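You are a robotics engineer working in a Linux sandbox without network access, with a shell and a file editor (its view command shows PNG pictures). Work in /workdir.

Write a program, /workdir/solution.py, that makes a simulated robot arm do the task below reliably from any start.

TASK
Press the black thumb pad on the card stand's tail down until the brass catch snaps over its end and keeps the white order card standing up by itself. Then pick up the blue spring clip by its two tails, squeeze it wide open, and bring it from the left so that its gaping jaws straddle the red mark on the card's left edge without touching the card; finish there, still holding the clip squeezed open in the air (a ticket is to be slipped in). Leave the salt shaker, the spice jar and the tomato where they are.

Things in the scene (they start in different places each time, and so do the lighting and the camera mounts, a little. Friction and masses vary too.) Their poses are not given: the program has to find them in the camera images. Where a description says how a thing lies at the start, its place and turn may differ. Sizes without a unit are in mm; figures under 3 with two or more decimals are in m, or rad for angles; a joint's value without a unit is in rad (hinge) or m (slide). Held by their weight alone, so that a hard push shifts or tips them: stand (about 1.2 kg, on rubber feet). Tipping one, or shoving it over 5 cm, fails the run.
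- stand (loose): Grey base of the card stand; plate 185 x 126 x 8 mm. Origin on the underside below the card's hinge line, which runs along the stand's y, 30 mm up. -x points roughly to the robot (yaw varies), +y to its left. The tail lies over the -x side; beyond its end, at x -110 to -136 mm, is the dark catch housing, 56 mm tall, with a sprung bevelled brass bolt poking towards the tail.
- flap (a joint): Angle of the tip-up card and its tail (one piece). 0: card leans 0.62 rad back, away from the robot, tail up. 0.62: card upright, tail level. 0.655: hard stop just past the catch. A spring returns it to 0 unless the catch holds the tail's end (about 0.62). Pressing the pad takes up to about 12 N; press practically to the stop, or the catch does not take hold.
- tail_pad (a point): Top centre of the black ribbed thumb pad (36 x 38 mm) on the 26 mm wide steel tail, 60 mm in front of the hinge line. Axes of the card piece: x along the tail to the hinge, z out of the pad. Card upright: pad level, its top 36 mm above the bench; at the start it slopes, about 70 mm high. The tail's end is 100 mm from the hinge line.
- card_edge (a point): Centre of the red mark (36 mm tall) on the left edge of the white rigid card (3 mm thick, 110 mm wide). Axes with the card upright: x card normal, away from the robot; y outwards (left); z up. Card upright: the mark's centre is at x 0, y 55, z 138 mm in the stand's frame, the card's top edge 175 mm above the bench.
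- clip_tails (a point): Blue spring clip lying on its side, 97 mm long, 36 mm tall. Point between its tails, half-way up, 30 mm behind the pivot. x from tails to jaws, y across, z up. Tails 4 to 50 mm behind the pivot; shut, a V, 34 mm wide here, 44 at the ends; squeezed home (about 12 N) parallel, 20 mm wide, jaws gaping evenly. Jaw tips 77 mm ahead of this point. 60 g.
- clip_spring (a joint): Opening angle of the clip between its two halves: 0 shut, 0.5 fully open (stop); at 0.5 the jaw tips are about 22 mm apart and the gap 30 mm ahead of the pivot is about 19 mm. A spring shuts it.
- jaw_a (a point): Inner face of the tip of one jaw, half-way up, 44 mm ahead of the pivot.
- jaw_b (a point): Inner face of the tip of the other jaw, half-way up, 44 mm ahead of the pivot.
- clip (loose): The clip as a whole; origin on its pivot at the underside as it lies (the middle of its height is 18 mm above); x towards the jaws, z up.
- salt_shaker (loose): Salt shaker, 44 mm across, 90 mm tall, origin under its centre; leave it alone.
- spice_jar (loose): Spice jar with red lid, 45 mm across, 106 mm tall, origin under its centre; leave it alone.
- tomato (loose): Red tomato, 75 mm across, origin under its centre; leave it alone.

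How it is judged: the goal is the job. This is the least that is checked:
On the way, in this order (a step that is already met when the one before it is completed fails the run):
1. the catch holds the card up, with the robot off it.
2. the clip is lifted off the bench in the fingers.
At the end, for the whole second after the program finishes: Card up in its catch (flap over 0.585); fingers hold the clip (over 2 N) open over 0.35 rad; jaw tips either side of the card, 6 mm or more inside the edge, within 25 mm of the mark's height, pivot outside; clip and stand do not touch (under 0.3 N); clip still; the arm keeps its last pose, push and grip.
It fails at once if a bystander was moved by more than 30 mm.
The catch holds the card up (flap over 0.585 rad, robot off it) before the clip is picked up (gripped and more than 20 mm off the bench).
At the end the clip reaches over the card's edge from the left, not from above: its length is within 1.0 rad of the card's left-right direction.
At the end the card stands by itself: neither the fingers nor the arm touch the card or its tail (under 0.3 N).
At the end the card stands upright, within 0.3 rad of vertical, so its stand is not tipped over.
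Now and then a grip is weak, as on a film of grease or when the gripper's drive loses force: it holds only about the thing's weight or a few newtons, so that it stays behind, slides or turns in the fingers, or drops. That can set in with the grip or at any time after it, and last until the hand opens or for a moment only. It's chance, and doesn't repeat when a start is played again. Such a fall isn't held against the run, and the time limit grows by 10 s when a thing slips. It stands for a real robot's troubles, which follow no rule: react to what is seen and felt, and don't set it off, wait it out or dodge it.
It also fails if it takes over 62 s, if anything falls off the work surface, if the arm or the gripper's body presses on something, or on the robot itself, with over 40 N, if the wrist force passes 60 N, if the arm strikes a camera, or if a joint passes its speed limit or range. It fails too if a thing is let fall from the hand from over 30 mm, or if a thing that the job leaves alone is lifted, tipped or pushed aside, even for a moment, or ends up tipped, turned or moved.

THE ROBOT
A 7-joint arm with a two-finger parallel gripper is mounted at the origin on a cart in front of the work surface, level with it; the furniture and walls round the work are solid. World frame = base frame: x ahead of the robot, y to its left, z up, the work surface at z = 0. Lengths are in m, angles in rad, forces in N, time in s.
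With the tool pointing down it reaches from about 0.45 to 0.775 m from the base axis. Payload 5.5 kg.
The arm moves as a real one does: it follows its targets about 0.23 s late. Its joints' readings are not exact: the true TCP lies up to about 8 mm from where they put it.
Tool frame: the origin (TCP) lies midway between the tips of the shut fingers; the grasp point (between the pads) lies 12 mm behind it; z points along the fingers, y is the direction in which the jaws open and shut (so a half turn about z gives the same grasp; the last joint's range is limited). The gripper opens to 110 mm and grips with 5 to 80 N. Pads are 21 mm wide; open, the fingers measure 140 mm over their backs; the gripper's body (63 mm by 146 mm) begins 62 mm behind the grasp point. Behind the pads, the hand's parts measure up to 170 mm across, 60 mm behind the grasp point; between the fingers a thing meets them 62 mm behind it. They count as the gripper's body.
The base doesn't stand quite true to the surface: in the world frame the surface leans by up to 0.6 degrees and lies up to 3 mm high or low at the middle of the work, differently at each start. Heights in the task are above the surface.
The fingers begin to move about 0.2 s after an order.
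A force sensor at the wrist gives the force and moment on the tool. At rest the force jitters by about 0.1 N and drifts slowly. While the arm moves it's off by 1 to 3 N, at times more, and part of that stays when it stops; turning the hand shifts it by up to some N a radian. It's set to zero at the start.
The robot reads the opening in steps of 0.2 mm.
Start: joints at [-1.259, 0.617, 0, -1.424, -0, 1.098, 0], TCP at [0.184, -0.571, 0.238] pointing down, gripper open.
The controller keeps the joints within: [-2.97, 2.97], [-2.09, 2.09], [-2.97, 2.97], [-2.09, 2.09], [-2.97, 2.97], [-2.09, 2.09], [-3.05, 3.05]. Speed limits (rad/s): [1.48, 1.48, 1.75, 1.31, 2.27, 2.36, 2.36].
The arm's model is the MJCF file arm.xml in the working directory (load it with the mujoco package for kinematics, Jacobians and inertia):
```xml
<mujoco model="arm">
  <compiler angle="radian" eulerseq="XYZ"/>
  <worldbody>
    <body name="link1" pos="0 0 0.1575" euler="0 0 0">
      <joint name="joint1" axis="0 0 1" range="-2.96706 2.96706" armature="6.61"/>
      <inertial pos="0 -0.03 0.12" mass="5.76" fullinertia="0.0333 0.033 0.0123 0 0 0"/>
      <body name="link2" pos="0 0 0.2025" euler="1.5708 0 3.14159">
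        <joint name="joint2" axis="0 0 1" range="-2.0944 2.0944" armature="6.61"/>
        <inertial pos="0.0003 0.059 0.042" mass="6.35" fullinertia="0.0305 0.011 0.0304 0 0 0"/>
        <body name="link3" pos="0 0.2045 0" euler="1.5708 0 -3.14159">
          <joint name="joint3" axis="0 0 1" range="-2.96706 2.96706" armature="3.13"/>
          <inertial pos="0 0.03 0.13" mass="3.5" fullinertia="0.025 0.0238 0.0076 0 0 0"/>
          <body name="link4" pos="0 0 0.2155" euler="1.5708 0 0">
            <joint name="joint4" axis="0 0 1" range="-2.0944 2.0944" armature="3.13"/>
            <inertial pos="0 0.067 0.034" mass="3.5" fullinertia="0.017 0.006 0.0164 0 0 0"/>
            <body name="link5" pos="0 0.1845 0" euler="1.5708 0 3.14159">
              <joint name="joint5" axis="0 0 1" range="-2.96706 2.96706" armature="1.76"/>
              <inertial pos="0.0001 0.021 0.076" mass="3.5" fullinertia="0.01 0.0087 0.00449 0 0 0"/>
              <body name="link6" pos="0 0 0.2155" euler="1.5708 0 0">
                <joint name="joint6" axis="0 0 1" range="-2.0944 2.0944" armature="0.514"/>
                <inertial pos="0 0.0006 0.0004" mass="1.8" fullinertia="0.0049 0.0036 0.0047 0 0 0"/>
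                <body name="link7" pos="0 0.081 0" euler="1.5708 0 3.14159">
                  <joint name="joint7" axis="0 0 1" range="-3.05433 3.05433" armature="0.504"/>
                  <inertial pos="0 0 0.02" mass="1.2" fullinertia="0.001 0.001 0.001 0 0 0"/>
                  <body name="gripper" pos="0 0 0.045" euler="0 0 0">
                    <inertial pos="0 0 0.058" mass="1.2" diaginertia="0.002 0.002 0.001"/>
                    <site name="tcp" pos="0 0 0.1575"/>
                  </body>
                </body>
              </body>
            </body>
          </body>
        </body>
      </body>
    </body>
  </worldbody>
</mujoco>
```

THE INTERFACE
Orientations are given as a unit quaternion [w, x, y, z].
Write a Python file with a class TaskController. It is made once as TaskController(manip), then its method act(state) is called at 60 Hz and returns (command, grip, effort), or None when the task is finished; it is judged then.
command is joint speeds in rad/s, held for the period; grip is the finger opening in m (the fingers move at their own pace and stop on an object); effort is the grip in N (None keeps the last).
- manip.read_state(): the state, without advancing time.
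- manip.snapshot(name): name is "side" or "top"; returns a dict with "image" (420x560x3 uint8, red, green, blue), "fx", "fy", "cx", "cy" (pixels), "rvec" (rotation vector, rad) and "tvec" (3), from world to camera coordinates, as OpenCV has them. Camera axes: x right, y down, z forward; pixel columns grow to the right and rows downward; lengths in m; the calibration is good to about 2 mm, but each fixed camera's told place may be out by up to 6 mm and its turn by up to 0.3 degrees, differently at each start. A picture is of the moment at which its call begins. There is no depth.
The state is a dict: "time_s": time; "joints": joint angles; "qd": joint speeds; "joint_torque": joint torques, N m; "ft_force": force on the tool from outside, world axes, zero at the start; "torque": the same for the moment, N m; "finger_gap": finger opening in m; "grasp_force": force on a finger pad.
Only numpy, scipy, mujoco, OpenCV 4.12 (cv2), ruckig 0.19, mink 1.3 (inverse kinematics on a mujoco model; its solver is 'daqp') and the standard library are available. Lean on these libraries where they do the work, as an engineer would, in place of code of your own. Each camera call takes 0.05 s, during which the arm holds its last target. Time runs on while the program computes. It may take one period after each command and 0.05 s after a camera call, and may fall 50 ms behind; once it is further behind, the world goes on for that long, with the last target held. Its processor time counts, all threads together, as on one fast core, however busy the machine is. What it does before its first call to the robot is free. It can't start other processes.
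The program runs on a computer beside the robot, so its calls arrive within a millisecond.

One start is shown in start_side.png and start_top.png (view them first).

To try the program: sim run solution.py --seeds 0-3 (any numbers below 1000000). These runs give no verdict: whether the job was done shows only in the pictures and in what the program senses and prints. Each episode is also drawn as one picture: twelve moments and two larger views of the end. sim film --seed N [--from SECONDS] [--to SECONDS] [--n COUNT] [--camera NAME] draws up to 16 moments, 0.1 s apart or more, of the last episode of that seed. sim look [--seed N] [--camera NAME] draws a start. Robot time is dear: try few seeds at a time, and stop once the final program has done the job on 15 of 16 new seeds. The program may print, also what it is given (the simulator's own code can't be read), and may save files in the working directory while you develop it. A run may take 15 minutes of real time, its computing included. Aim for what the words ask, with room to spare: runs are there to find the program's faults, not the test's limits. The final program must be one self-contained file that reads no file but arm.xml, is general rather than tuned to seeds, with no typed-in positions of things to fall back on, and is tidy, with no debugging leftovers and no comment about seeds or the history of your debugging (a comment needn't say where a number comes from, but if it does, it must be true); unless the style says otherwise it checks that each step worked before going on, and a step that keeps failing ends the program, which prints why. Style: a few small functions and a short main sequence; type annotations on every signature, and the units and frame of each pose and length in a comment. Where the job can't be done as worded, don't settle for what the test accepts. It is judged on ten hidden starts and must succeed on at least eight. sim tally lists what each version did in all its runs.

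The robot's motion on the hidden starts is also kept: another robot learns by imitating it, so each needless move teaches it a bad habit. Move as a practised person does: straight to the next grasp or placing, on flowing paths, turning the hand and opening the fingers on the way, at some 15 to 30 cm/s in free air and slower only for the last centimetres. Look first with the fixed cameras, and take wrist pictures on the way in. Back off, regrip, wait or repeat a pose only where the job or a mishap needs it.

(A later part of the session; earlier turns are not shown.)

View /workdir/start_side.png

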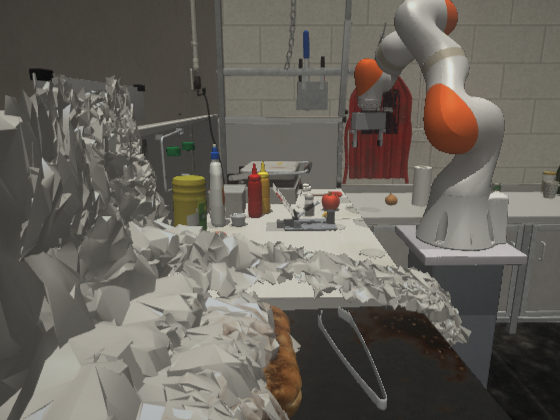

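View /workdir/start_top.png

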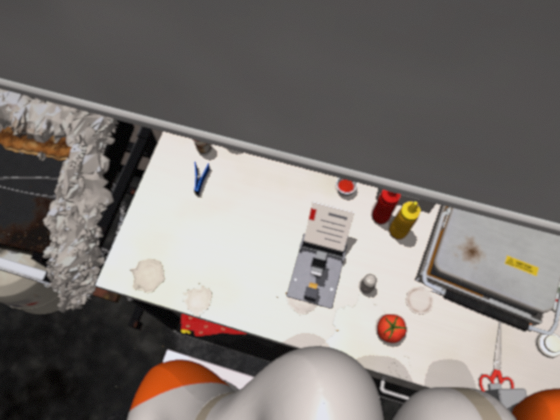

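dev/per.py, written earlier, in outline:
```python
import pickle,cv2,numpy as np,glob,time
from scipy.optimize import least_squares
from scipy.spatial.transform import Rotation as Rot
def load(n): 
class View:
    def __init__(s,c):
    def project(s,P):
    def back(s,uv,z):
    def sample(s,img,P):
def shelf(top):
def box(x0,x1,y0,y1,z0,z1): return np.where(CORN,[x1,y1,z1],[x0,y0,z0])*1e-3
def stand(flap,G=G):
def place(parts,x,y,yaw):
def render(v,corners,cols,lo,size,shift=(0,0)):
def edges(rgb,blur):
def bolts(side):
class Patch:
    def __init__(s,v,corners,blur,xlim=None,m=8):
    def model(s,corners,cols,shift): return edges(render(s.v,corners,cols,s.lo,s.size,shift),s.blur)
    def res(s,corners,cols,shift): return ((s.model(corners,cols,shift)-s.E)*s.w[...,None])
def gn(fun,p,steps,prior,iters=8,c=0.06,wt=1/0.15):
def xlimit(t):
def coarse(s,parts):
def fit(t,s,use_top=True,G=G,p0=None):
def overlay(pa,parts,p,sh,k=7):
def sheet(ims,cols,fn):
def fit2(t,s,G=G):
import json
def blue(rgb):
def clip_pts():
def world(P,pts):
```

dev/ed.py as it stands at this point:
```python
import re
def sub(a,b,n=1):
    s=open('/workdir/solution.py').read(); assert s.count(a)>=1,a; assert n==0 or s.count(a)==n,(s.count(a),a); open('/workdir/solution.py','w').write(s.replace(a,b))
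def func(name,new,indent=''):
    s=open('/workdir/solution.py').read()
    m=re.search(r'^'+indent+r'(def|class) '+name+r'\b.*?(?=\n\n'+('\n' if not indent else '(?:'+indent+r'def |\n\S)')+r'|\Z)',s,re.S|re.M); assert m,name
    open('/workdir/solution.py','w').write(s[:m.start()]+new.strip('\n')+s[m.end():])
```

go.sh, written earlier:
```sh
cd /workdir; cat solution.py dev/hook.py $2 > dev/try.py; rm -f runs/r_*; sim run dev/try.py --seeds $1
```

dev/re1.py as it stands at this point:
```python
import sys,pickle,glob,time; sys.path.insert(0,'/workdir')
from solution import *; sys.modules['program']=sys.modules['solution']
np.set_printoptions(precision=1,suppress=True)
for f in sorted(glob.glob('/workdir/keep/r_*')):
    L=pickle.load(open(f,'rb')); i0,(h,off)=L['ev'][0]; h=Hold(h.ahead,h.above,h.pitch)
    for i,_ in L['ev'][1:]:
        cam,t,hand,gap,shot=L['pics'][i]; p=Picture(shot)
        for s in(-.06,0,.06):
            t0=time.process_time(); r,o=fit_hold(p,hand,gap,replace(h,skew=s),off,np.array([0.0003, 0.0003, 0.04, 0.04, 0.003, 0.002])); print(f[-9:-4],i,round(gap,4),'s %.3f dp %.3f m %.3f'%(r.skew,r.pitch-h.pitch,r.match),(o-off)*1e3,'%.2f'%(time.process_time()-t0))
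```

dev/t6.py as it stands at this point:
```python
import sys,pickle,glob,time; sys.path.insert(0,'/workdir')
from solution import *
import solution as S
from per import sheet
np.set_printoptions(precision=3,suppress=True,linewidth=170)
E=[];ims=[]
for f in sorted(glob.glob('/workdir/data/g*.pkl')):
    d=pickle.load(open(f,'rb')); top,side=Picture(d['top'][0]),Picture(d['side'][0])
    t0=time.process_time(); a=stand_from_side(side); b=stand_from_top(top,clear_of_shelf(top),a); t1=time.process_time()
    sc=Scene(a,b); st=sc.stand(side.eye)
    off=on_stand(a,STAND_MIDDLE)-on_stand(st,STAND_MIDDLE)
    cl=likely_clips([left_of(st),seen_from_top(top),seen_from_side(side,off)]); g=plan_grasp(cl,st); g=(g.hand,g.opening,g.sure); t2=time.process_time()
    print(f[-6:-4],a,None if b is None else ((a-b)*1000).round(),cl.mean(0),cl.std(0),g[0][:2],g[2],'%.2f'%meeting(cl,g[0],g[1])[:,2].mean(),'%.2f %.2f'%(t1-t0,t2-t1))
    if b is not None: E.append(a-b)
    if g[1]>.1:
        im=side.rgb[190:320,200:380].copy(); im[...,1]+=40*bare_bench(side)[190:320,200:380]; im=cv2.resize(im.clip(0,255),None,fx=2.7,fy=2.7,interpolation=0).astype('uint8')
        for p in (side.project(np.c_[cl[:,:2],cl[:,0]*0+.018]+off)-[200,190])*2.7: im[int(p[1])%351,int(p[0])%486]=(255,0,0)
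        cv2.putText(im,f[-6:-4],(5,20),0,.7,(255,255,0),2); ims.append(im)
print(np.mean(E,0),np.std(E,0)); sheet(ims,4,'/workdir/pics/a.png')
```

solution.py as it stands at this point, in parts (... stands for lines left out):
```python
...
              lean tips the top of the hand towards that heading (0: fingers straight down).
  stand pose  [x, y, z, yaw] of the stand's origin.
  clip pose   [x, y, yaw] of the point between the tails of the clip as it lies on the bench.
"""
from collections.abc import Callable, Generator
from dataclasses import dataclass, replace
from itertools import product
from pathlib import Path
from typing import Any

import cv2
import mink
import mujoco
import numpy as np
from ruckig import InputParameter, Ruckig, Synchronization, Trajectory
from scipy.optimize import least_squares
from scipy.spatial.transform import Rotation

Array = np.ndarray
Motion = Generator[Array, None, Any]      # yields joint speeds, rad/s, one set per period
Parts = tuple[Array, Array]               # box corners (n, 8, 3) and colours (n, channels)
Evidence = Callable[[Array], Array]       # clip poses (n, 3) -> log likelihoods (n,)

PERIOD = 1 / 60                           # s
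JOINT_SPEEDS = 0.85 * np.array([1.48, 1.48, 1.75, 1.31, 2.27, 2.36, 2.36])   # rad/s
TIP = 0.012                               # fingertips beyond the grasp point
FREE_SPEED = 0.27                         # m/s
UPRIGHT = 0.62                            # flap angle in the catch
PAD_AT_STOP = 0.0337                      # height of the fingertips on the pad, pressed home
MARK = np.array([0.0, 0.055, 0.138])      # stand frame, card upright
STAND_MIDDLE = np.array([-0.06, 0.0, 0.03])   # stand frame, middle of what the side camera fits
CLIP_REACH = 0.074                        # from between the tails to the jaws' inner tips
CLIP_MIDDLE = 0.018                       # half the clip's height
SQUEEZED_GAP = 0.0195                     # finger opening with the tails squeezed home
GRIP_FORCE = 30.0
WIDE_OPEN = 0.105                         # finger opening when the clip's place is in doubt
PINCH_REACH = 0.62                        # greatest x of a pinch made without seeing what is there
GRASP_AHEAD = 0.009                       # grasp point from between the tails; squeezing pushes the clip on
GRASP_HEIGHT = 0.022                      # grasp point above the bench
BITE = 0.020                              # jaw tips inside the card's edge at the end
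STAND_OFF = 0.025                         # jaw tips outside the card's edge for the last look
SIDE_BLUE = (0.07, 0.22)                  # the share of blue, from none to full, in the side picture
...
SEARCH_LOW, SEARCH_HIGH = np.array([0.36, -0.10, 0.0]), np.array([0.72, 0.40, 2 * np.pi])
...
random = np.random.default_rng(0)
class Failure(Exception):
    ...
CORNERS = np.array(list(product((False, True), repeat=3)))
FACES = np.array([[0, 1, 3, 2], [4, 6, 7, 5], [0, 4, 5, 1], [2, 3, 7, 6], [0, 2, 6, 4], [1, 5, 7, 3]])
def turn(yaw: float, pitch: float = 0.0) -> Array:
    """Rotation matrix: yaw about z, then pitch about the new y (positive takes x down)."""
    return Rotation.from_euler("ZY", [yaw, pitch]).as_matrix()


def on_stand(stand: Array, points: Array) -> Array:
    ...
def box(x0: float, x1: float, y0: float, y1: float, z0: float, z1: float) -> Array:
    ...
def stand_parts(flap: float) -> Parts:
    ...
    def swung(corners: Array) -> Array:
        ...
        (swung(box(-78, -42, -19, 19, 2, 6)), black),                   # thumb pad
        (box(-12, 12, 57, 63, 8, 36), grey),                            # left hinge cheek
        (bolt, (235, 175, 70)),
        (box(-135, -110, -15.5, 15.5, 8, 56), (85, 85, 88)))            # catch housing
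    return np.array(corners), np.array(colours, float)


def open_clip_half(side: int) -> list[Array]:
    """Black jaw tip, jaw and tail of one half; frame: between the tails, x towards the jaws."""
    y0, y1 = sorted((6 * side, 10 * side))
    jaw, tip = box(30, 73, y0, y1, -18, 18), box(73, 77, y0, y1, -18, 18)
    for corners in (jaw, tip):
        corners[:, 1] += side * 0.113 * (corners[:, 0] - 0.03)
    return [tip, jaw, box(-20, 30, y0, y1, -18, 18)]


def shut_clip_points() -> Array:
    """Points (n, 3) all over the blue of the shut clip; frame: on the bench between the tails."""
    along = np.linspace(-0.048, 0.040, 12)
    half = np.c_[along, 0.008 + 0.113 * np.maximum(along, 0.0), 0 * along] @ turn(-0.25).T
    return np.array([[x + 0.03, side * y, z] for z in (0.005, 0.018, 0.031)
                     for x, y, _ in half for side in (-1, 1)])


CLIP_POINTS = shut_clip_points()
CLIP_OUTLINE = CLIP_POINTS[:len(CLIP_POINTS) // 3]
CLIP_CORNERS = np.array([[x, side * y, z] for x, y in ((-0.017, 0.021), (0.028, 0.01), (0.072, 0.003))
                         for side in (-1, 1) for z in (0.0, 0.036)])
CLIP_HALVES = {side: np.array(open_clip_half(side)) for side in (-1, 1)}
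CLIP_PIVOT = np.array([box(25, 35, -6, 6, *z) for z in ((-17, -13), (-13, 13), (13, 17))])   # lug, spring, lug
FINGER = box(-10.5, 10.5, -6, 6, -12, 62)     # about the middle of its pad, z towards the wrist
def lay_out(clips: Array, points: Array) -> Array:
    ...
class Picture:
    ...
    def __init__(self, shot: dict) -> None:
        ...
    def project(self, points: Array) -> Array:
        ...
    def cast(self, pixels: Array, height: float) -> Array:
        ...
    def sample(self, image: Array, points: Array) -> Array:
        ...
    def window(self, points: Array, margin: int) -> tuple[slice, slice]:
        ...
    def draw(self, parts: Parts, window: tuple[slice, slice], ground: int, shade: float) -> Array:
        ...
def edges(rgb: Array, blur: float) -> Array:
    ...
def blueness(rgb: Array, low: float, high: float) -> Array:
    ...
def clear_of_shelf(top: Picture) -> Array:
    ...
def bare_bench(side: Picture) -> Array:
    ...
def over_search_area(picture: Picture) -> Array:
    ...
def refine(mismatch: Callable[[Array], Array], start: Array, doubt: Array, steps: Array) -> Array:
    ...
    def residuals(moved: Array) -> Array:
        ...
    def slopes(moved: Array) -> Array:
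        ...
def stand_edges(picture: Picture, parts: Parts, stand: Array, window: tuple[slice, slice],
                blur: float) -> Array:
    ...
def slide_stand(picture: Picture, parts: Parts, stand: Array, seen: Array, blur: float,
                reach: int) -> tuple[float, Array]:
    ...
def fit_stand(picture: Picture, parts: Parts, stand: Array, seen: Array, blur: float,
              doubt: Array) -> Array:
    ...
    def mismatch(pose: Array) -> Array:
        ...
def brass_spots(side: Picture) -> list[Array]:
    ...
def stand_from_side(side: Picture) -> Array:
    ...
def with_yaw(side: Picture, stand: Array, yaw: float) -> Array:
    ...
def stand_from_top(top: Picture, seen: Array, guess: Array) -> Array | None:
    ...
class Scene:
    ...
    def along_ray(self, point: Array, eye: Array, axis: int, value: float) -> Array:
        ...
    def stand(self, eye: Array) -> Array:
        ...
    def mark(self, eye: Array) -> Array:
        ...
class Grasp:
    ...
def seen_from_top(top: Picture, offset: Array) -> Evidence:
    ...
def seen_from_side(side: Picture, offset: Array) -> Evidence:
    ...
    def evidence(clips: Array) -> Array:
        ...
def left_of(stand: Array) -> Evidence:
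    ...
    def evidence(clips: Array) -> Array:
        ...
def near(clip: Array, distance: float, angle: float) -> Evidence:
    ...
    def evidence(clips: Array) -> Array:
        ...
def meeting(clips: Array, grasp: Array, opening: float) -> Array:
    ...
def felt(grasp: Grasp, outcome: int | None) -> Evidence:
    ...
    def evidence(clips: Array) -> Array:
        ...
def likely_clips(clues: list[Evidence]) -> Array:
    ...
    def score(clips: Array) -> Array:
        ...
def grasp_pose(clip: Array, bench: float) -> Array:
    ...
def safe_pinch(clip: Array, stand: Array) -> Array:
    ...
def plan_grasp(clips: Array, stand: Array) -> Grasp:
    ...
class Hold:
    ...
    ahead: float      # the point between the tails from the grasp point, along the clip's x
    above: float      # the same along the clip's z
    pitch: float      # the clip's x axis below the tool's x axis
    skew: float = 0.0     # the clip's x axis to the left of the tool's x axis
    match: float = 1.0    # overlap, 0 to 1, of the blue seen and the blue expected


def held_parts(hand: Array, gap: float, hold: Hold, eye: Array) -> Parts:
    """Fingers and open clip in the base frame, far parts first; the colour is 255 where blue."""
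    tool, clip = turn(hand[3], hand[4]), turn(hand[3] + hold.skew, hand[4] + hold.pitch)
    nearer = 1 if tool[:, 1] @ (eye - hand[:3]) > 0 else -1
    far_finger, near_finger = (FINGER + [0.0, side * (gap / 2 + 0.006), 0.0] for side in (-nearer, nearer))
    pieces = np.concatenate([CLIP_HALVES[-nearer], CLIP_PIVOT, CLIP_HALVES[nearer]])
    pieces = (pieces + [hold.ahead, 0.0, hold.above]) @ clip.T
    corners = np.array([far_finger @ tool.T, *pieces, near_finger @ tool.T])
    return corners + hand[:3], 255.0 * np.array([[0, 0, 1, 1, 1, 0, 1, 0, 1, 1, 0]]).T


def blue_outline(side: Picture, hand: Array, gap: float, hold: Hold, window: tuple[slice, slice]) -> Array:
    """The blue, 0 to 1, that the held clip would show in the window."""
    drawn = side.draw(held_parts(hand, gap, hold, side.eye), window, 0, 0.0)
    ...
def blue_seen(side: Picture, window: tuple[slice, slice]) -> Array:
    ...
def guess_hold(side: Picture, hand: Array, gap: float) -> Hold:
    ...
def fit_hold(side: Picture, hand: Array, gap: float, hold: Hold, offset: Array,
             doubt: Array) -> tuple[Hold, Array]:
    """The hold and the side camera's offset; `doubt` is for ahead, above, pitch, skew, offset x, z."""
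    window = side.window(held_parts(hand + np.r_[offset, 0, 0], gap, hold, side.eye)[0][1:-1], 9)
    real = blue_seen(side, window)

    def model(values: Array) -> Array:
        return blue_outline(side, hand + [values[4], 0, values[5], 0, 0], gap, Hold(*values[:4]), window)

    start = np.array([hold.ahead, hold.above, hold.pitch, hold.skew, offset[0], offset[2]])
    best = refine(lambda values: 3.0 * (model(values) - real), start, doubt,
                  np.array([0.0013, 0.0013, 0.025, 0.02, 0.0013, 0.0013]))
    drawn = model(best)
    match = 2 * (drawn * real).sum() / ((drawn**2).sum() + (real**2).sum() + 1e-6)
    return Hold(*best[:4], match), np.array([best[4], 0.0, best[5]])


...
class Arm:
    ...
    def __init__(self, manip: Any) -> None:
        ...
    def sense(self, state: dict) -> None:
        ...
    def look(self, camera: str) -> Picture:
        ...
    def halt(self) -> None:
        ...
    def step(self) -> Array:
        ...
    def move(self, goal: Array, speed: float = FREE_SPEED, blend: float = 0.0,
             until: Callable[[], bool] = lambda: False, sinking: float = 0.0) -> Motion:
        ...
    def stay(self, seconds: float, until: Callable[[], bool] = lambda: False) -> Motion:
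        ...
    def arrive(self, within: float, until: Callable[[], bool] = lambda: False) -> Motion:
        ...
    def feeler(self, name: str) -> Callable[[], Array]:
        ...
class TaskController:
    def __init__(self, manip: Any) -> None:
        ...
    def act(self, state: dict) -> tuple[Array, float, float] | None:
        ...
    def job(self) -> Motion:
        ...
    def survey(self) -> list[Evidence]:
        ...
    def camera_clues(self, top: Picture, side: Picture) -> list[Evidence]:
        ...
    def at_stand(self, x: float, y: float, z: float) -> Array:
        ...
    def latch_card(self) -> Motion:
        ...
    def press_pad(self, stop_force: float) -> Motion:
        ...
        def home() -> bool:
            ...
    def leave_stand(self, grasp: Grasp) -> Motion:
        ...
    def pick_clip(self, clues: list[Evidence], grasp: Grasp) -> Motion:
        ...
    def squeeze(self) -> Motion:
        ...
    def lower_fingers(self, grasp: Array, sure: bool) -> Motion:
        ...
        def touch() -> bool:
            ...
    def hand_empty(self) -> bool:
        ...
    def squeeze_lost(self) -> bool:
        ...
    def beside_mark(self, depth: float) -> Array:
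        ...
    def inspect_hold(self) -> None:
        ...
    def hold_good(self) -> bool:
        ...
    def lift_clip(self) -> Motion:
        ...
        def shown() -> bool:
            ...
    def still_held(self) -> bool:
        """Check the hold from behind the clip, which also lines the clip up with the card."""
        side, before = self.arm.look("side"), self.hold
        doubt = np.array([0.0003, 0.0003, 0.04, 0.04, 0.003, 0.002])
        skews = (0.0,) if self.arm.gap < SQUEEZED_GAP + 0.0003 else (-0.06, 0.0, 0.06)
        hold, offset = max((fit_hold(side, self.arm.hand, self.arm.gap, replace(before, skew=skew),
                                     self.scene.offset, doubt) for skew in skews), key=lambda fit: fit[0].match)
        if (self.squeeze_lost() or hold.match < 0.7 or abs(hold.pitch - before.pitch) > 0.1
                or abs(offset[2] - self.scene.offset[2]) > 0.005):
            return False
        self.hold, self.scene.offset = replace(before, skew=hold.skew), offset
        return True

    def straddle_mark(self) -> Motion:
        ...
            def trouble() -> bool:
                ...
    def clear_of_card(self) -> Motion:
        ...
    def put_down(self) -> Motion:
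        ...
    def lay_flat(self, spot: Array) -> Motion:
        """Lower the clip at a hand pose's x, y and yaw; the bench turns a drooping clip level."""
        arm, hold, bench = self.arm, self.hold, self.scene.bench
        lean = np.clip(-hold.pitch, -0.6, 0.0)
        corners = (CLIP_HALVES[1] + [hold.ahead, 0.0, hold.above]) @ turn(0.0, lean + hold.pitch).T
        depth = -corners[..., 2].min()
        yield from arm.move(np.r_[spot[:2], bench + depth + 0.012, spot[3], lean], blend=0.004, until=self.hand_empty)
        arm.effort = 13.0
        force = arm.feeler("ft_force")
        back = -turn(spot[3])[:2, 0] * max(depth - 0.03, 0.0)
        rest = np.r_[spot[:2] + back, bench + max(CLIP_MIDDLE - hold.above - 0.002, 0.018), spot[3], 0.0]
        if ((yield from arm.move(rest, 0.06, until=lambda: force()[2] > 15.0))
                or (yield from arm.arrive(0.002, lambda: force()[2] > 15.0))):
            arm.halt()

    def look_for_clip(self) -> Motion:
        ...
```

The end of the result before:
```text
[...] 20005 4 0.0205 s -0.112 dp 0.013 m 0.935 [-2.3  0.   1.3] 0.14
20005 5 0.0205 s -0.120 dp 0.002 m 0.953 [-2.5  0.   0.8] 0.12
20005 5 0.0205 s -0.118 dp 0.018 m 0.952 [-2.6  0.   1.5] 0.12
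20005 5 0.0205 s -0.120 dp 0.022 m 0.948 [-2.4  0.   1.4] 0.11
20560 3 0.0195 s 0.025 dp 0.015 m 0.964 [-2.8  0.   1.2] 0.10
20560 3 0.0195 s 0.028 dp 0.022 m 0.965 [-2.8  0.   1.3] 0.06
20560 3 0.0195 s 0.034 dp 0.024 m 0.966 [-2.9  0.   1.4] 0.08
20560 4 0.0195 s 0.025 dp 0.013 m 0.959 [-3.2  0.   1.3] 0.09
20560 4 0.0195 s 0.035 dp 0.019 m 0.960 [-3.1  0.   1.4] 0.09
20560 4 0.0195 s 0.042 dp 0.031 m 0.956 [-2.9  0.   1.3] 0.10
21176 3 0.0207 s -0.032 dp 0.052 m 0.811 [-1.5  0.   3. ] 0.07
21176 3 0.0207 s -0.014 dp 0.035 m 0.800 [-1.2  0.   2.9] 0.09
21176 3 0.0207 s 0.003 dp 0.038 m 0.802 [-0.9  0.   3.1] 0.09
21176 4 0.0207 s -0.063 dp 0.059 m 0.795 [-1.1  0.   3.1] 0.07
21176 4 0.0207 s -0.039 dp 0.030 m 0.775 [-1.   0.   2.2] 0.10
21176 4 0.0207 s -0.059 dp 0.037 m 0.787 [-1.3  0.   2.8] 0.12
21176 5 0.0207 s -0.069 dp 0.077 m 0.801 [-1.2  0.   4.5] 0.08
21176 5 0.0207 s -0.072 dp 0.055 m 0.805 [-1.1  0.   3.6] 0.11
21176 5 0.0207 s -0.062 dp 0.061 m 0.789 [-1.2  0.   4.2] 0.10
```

```bash
cd /workdir/dev; export OMP_NUM_THREADS=1 OPENBLAS_NUM_THREADS=1; sed -i 's/in(-.06,0,.06)/in(-.12,.06,.12)/' re1.py; python re1.py | grep 21176; python -m cProfile -s tottime re1.py | grep -A16 tottime
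```

```text
21176 3 0.0207 s -0.041 dp 0.049 m 0.807 [-1.5  0.   3.7] 0.08
21176 3 0.0207 s 0.003 dp 0.038 m 0.802 [-0.9  0.   3.1] 0.09
21176 3 0.0207 s -0.001 dp 0.023 m 0.805 [-1.1  0.   2.9] 0.12
21176 4 0.0207 s -0.065 dp 0.048 m 0.793 [-1.7  0.   2.7] 0.06
21176 4 0.0207 s -0.059 dp 0.037 m 0.787 [-1.3  0.   2.8] 0.11
21176 4 0.0207 s -0.032 dp 0.029 m 0.778 [-0.8  0.   2.4] 0.11
21176 5 0.0207 s -0.073 dp 0.069 m 0.794 [-1.4  0.   3.8] 0.06
21176 5 0.0207 s -0.062 dp 0.061 m 0.789 [-1.2  0.   4.2] 0.14
21176 5 0.0207 s -0.038 dp 0.029 m 0.778 [-0.9  0.   2.8] 0.13
   ncalls  tottime  percall  cumtime  percall filename:lineno(function)
     2031    0.660    0.000    1.472    0.001 solution.py:173(draw)
    66799    0.224    0.000    0.224    0.000 {fillConvexPoly}
     4111    0.169    0.000    0.215    0.000 solution.py:67(turn)
     2055    0.169    0.000    0.431    0.000 solution.py:490(held_parts)
      566    0.120    0.000    0.120    0.000 {built-in method marshal.loads}
     2031    0.107    0.000    0.277    0.000 numeric.py:1556(cross)
   100/78    0.093    0.001    0.210    0.003 {built-in method _imp.exec_dynamic}
   100/97    0.088    0.001    0.097    0.001 {built-in method _imp.create_dynamic}
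     2031    0.075    0.000    0.075    0.000 {resize}
     2048    0.075    0.000    0.106    0.000 _index_tricks_impl.py:344(__getitem__)
        3    0.071    0.024    0.071    0.024 {built-in method _pickle.load}
     2055    0.070    0.000    0.070    0.000 {GaussianBlur}
    12186    0.060    0.000    0.089    0.000 numeric.py:1420(normalize_axis_tuple)
     6093    0.042    0.000    0.151    0.000 numeric.py:1482(moveaxis)
    13286    0.042    0.000    0.042    0.000 {built-in method numpy.array}
     5288    0.039    0.000    0.039    0.000 {method 'reduce' of 'numpy.ufunc' objects}
```

```bash
cd /workdir/dev; export OMP_NUM_THREADS=1 OPENBLAS_NUM_THREADS=1; cat > v3.py <<'E'
import sys,pickle,glob,time; sys.path.insert(0,'/workdir')
from solution import *; sys.modules['program']=sys.modules['solution']
from per import sheet
L=pickle.load(open('/workdir/keep/r_-0.21176.pkl','rb')); i0,(h,off)=L['ev'][0]; h=Hold(h.ahead,h.above,h.pitch)
A=[];B=[]
for i in (3,4,5):
    cam,t,hand,gap,shot=L['pics'][i]; p=Picture(shot); uv=p.project(hand[:3]+off).astype(int)
    w=(slice(uv[1]-22,uv[1]+14),slice(uv[0]-14,uv[0]+14)); up=lambda m:cv2.resize(m,None,fx=14,fy=14,interpolation=0).astype('uint8')
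    A+=[up(p.rgb[w]*1.5), up(np.dstack([blueness(p.rgb[w],*SIDE_BLUE)]*3)*255)]
for s in(-.12,-.06,0,.06,.12,.18):
    B.append(up(np.dstack([p.draw(held_parts(hand+np.r_[off,0,0],gap,replace(h,skew=s),p.eye),w,0,0)]*3)))
print(hand,p.eye)
sheet(A+B,6,'/workdir/pics/a.png')
E
python v3.py
```

View /workdir/pics/a.png

```text
[0.58515907 0.11389842 0.1400779  4.83890661 0.26642665] [0.57314083 1.25601879 0.4246993 ]
```

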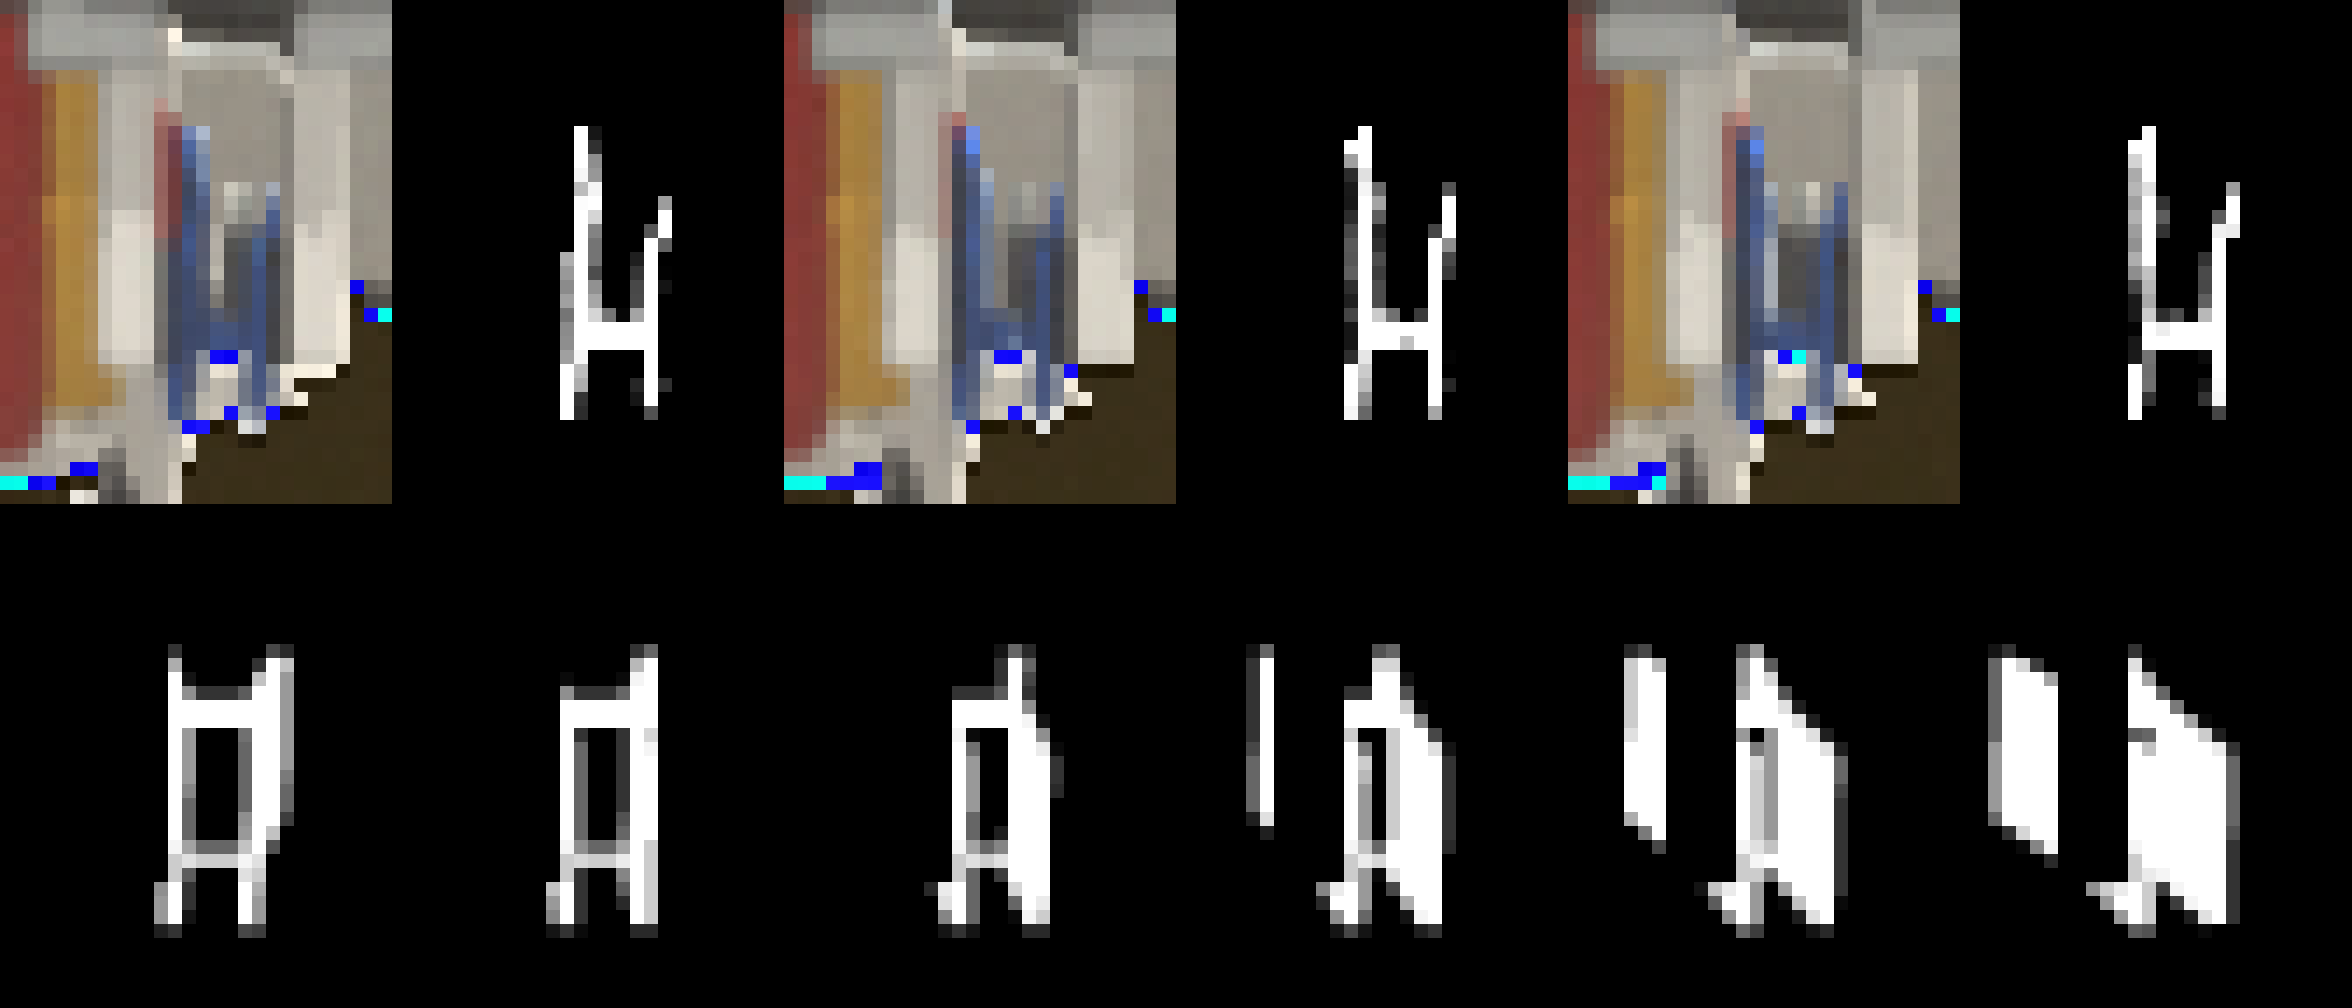

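```bash
cd /workdir/dev; export OMP_NUM_THREADS=1 OPENBLAS_NUM_THREADS=1; cat > e4.py <<'E'
from ed import *
func('open_clip_half','''
def open_clip_parts() -> Parts:
    """The clip squeezed home, 255 where it is blue; frame: between the tails, x towards the jaws."""
    corners, colours = [box(25, 35, -6, 6, -18, -12), box(25, 35, -6, 6, -12, 18)], [255, 0]   # lug, spring
    for side in (-1, 1):
        for x0, x1, colour in ((-20, 0, 255), (0, 30, 255), (30, 73, 255), (73, 77, 0)):
            piece = box(x0, x1, *sorted((5.8 * side, 9.2 * side)), -18, 18)
            piece[:, 1] += side * 0.113 * np.maximum(piece[:, 0] - 0.03, 0.0)      # the jaws flare
            corners.append(piece)
            colours.append(colour)
    return np.array(corners), np.array(colours, float)[:, None]
''')
s=open('/workdir/solution.py').read()
s=re.sub(r'CLIP_HALVES = .*\nCLIP_PIVOT = .*\n','OPEN_CLIP = open_clip_parts()\n',s); open('/workdir/solution.py','w').write(s)
func('held_parts','''
def held_parts(hand: Array, gap: float, hold: Hold, eye: Array) -> Parts:
    """Fingers and open clip in the base frame, far parts first; the colour is 255 where blue."""
    tool, clip = turn(hand[3], hand[4]), turn(hand[3] + hold.skew, hand[4] + hold.pitch)
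    fingers = np.array([FINGER + [0.0, side * (gap / 2 + 0.006), 0.0] for side in (-1, 1)])
    corners = np.concatenate([fingers @ tool.T, (OPEN_CLIP[0] + [hold.ahead, 0.0, hold.above]) @ clip.T])
    order = np.argsort(corners[:, ::2, :2].mean(1) @ (eye - hand[:3])[:2])
    return corners[order] + hand[:3], np.vstack([np.zeros((2, 1)), OPEN_CLIP[1]])[order]
''')
sub("    window = side.window(held_parts(hand + np.r_[offset, 0, 0], gap, hold, side.eye)[0][1:-1], 9)","    corners, colours = held_parts(hand + np.r_[offset, 0, 0], gap, hold, side.eye)\n    window = side.window(corners[colours[:, 0] > 0], 8)")
sub("CLIP_HALVES[1]","OPEN_CLIP[0]")
sub("(-0.06, 0.0, 0.06)","(-0.13, 0.0, 0.13)")
sub('''    return Rotation.from_euler("ZY", [yaw, pitch]).as_matrix()''','''    return cv2.Rodrigues((0.0, 0.0, float(yaw)))[0] @ cv2.Rodrigues((0.0, float(pitch), 0.0))[0]''')
sub("from scipy.spatial.transform import Rotation\n","")
sub("from pathlib import Path\n","")
E
python e4.py; sed -i 's/in(-.12,.06,.12)/in(-.13,0,.13)/' re1.py; python re1.py; sh go.sh 0,9,2,47
```

```text
20005 3 0.0205 s -0.128 dp 0.016 m 0.972 [-1.7  0.   1.7] 0.10
20005 3 0.0205 s -0.108 dp 0.032 m 0.963 [-2.1  0.   2.1] 0.14
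20005 3 0.0205 s 0.226 dp 0.014 m 0.855 [-2.  0.  2.] 0.19
20005 4 0.0205 s -0.117 dp 0.015 m 0.951 [-1.6  0.   1.6] 0.08
20005 4 0.0205 s -0.114 dp 0.039 m 0.948 [-1.4  0.   2.2] 0.15
20005 4 0.0205 s 0.203 dp 0.015 m 0.895 [-1.1  0.   1.8] 0.09
20005 5 0.0205 s -0.124 dp 0.027 m 0.964 [-1.6  0.   2.1] 0.10
20005 5 0.0205 s -0.116 dp 0.047 m 0.959 [-1.8  0.   2.4] 0.13
20005 5 0.0205 s 0.205 dp 0.023 m 0.887 [-1.5  0.   2.4] 0.15
20560 3 0.0195 s -0.001 dp -0.003 m 0.968 [-2.4  0.   1.5] 0.11
20560 3 0.0195 s 0.014 dp 0.006 m 0.970 [-2.5  0.   1.7] 0.07
20560 3 0.0195 s 0.047 dp 0.010 m 0.957 [-1.8  0.   1.6] 0.12
20560 4 0.0195 s 0.008 dp -0.005 m 0.967 [-2.8  0.   1.3] 0.11
20560 4 0.0195 s 0.033 dp 0.011 m 0.970 [-2.4  0.   1.4] 0.08
20560 4 0.0195 s 0.039 dp 0.011 m 0.969 [-2.4  0.   1.3] 0.17
21176 3 0.0207 s -0.134 dp -0.013 m 0.973 [-1.5  0.   2.8] 0.09
21176 3 0.0207 s -0.112 dp -0.008 m 0.971 [-2.   0.   3.1] 0.13
21176 3 0.0207 s -0.007 dp 0.009 m 0.830 [-1.5  0.   2.9] 0.16
21176 4 0.0207 s -0.128 dp -0.045 m 0.972 [-1.4  0.   1.6] 0.06
21176 4 0.0207 s -0.126 dp -0.045 m 0.971 [-1.5  0.   1.9] 0.17
21176 4 0.0207 s -0.057 dp 0.012 m 0.847 [-1.2  0.   2.4] 0.19
21176 5 0.0207 s -0.126 dp -0.037 m 0.961 [-1.5  0.   2.4] 0.09
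21176 5 0.0207 s -0.118 dp -0.034 m 0.961 [-1.7  0.   2.8] 0.17
21176 5 0.0207 s -0.107 dp -0.007 m 0.934 [-1.6  0.   2.2] 0.18
seed 0: ran (13.75 s, 0.47 s of it while the program computed)
  peaks (forces smoothed over 0.04 s; joint_speed as a share of its limit): {'wrist_N': 29.89, 'joint_speed': 0.75}
  printed:
    0.05 survey  [ 0.5384 -0.0291 -0.0013 -0.0651] [ 0.5426 -0.0472  0.     -0.0649]
      plan [0.5184 0.3427 0.022  3.1981 0.    ] 0.08 True [0.0016 0.0008 0.0242]
    9.77 inspect_hold  gap 19.8 a 1.5 h -1.8 p 0.022 s 0.001 m 0.99 off [ 2.6355  0.     -6.001 ] stand [ 0.5352 -0.0395  0.0031 -0.0649]
        fit s -0.023 p 0.039 m 0.98 [ 1.3469  0.     -5.0502]
    10.85 still_held True gap 19.8 a 1.5 h -1.8 p 0.022 s -0.023 m 0.99 off [ 1.3469  0.     -5.0502] stand [ 0.5366 -0.0377  0.0031 -0.0649]
        fit s -0.019 p 0.048 m 0.98 [ 0.7273  0.     -4.8047]
    12.30 still_held True gap 19.8 a 1.5 h -1.8 p 0.022 s -0.019 m 0.99 off [ 0.7273  0.     -4.8047] stand [ 0.5372 -0.0372  0.0031 -0.0649]
    Done: the card is latched and the open clip straddles its mark.
    bench 0.0031
seed 9: ran (23.28 s, 0.43 s of it while the program computed)
  peaks (forces smoothed over 0.04 s; joint_speed as a share of its limit): {'wrist_N': 28.3, 'joint_speed': 0.84}
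  printed:
    0.05 survey  [ 0.6102 -0.0301 -0.0048  0.1262] [ 0.6102 -0.0569 -0.0001  0.1261]
      plan [0.6625 0.2147 0.022  3.3608 0.35  ] 0.08 True [0.0012 0.0006 0.0141]
    9.68 inspect_hold  gap 20.0 a 17.2 h -3.1 p -0.300 s 0.001 m 0.90 off None stand [ 0.61   -0.0542  0.0002  0.1261]
    The clip is not properly held; gripping it again.
    14.48 inspect_hold  gap 19.5 a -17.4 h -3.0 p 0.027 s 0.001 m 0.98 off None stand [ 0.61   -0.0542  0.0002  0.1261]
    The clip is not properly held; gripping it again.
    19.23 inspect_hold  gap 19.5 a -9.2 h -3.0 p 0.015 s 0.001 m 0.98 off [  5.7232   0.     -10.3327] stand [ 0.6041 -0.0513  0.0002  0.1261]
        fit s -0.034 p 0.010 m 0.98 [ 5.2642  0.     -8.7013]
    20.42 still_held True gap 19.5 a -9.2 h -3.0 p 0.015 s -0.034 m 0.98 off [ 5.2642  0.     -8.7013] stand [ 0.6046 -0.0481  0.0002  0.1261]
        fit s -0.043 p 0.013 m 0.99 [ 5.4279  0.     -9.1185]
    21.83 still_held True gap 19.5 a -9.2 h -3.0 p 0.015 s -0.043 m 0.98 off [ 5.4279  0.     -9.1185] stand [ 0.6045 -0.0489  0.0002  0.1261]
    Done: the card is latched and the open clip straddles its mark.
    bench 0.0002
seed 2: ran (14.37 s, 0.57 s of it while the program computed)
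  peaks (forces smoothed over 0.04 s; joint_speed as a share of its limit): {'wrist_N': 32.43, 'joint_speed': 0.85}
  printed:
    0.05 survey  [ 0.5358  0.0334 -0.0016 -0.2107] [ 0.5326  0.0069  0.     -0.2104]
      plan [0.5919 0.1803 0.022  2.269  0.2199] 0.08 True [0.0014 0.0014 0.0261]
    10.63 inspect_hold  gap 19.5 a 0.8 h -1.5 p -0.205 s 0.001 m 0.99 off [ 6.5905  0.     -7.6121] stand [ 0.5276  0.0125  0.0001 -0.2104]
        fit s -0.004 p -0.200 m 0.96 [ 6.6933  0.     -7.4852]
    11.45 still_held True gap 19.5 a 0.8 h -1.5 p -0.205 s -0.004 m 0.99 off [ 6.6933  0.     -7.4852] stand [ 0.5275  0.0127  0.0001 -0.2104]
        fit s 0.026 p -0.181 m 0.98 [ 6.6341  0.     -7.3787]
    12.92 still_held True gap 19.5 a 0.8 h -1.5 p -0.205 s 0.026 m 0.99 off [ 6.6341  0.     -7.3787] stand [ 0.5276  0.0129  0.0001 -0.2104]
    Done: the card is latched and the open clip straddles its mark.
    bench 0.0001
seed 47: ran (13.91 s, 0.44 s of it while the program computed)
  peaks (forces smoothed over 0.04 s; joint_speed as a share of its limit): {'wrist_N': 26.92, 'joint_speed': 0.83}
  printed:
    0.05 survey  [ 0.6016  0.0861 -0.0047 -0.1999] [ 0.6121  0.0845 -0.0002 -0.1996]
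      plan [0.6242 0.2746 0.022  3.4371 0.35  ] 0.08 True [0.0016 0.0009 0.0188]
    10.14 inspect_hold  gap 19.5 a -2.9 h -4.2 p -0.314 s 0.001 m 0.99 off [-4.4906  0.     -3.4088] stand [ 0.606   0.085  -0.0016 -0.1996]
        fit s -0.015 p -0.310 m 0.98 [-5.5418  0.     -2.5573]
    11.01 still_held True gap 19.5 a -2.9 h -4.2 p -0.314 s -0.015 m 0.99 off [-5.5418  0.     -2.5573] stand [ 0.6071  0.0866 -0.0016 -0.1996]
        fit s 0.005 p -0.305 m 0.98 [-5.5028  0.     -2.6215]
    12.46 still_held True gap 19.5 a -2.9 h -4.2 p -0.314 s 0.005 m 0.99 off [-5.5028  0.     -2.6215] stand [ 0.6071  0.0864 -0.0016 -0.1996]
    Done: the card is latched and the open clip straddles its mark.
    bench -0.0016
seed 0 drawn, picture: /workdir/pics/film_44_0.png
seed 2 drawn, picture: /workdir/pics/film_44_2.png
seed 9 drawn, picture: /workdir/pics/film_44_9.png
seed 47 drawn, picture: /workdir/pics/film_44_47.png
4 run
```

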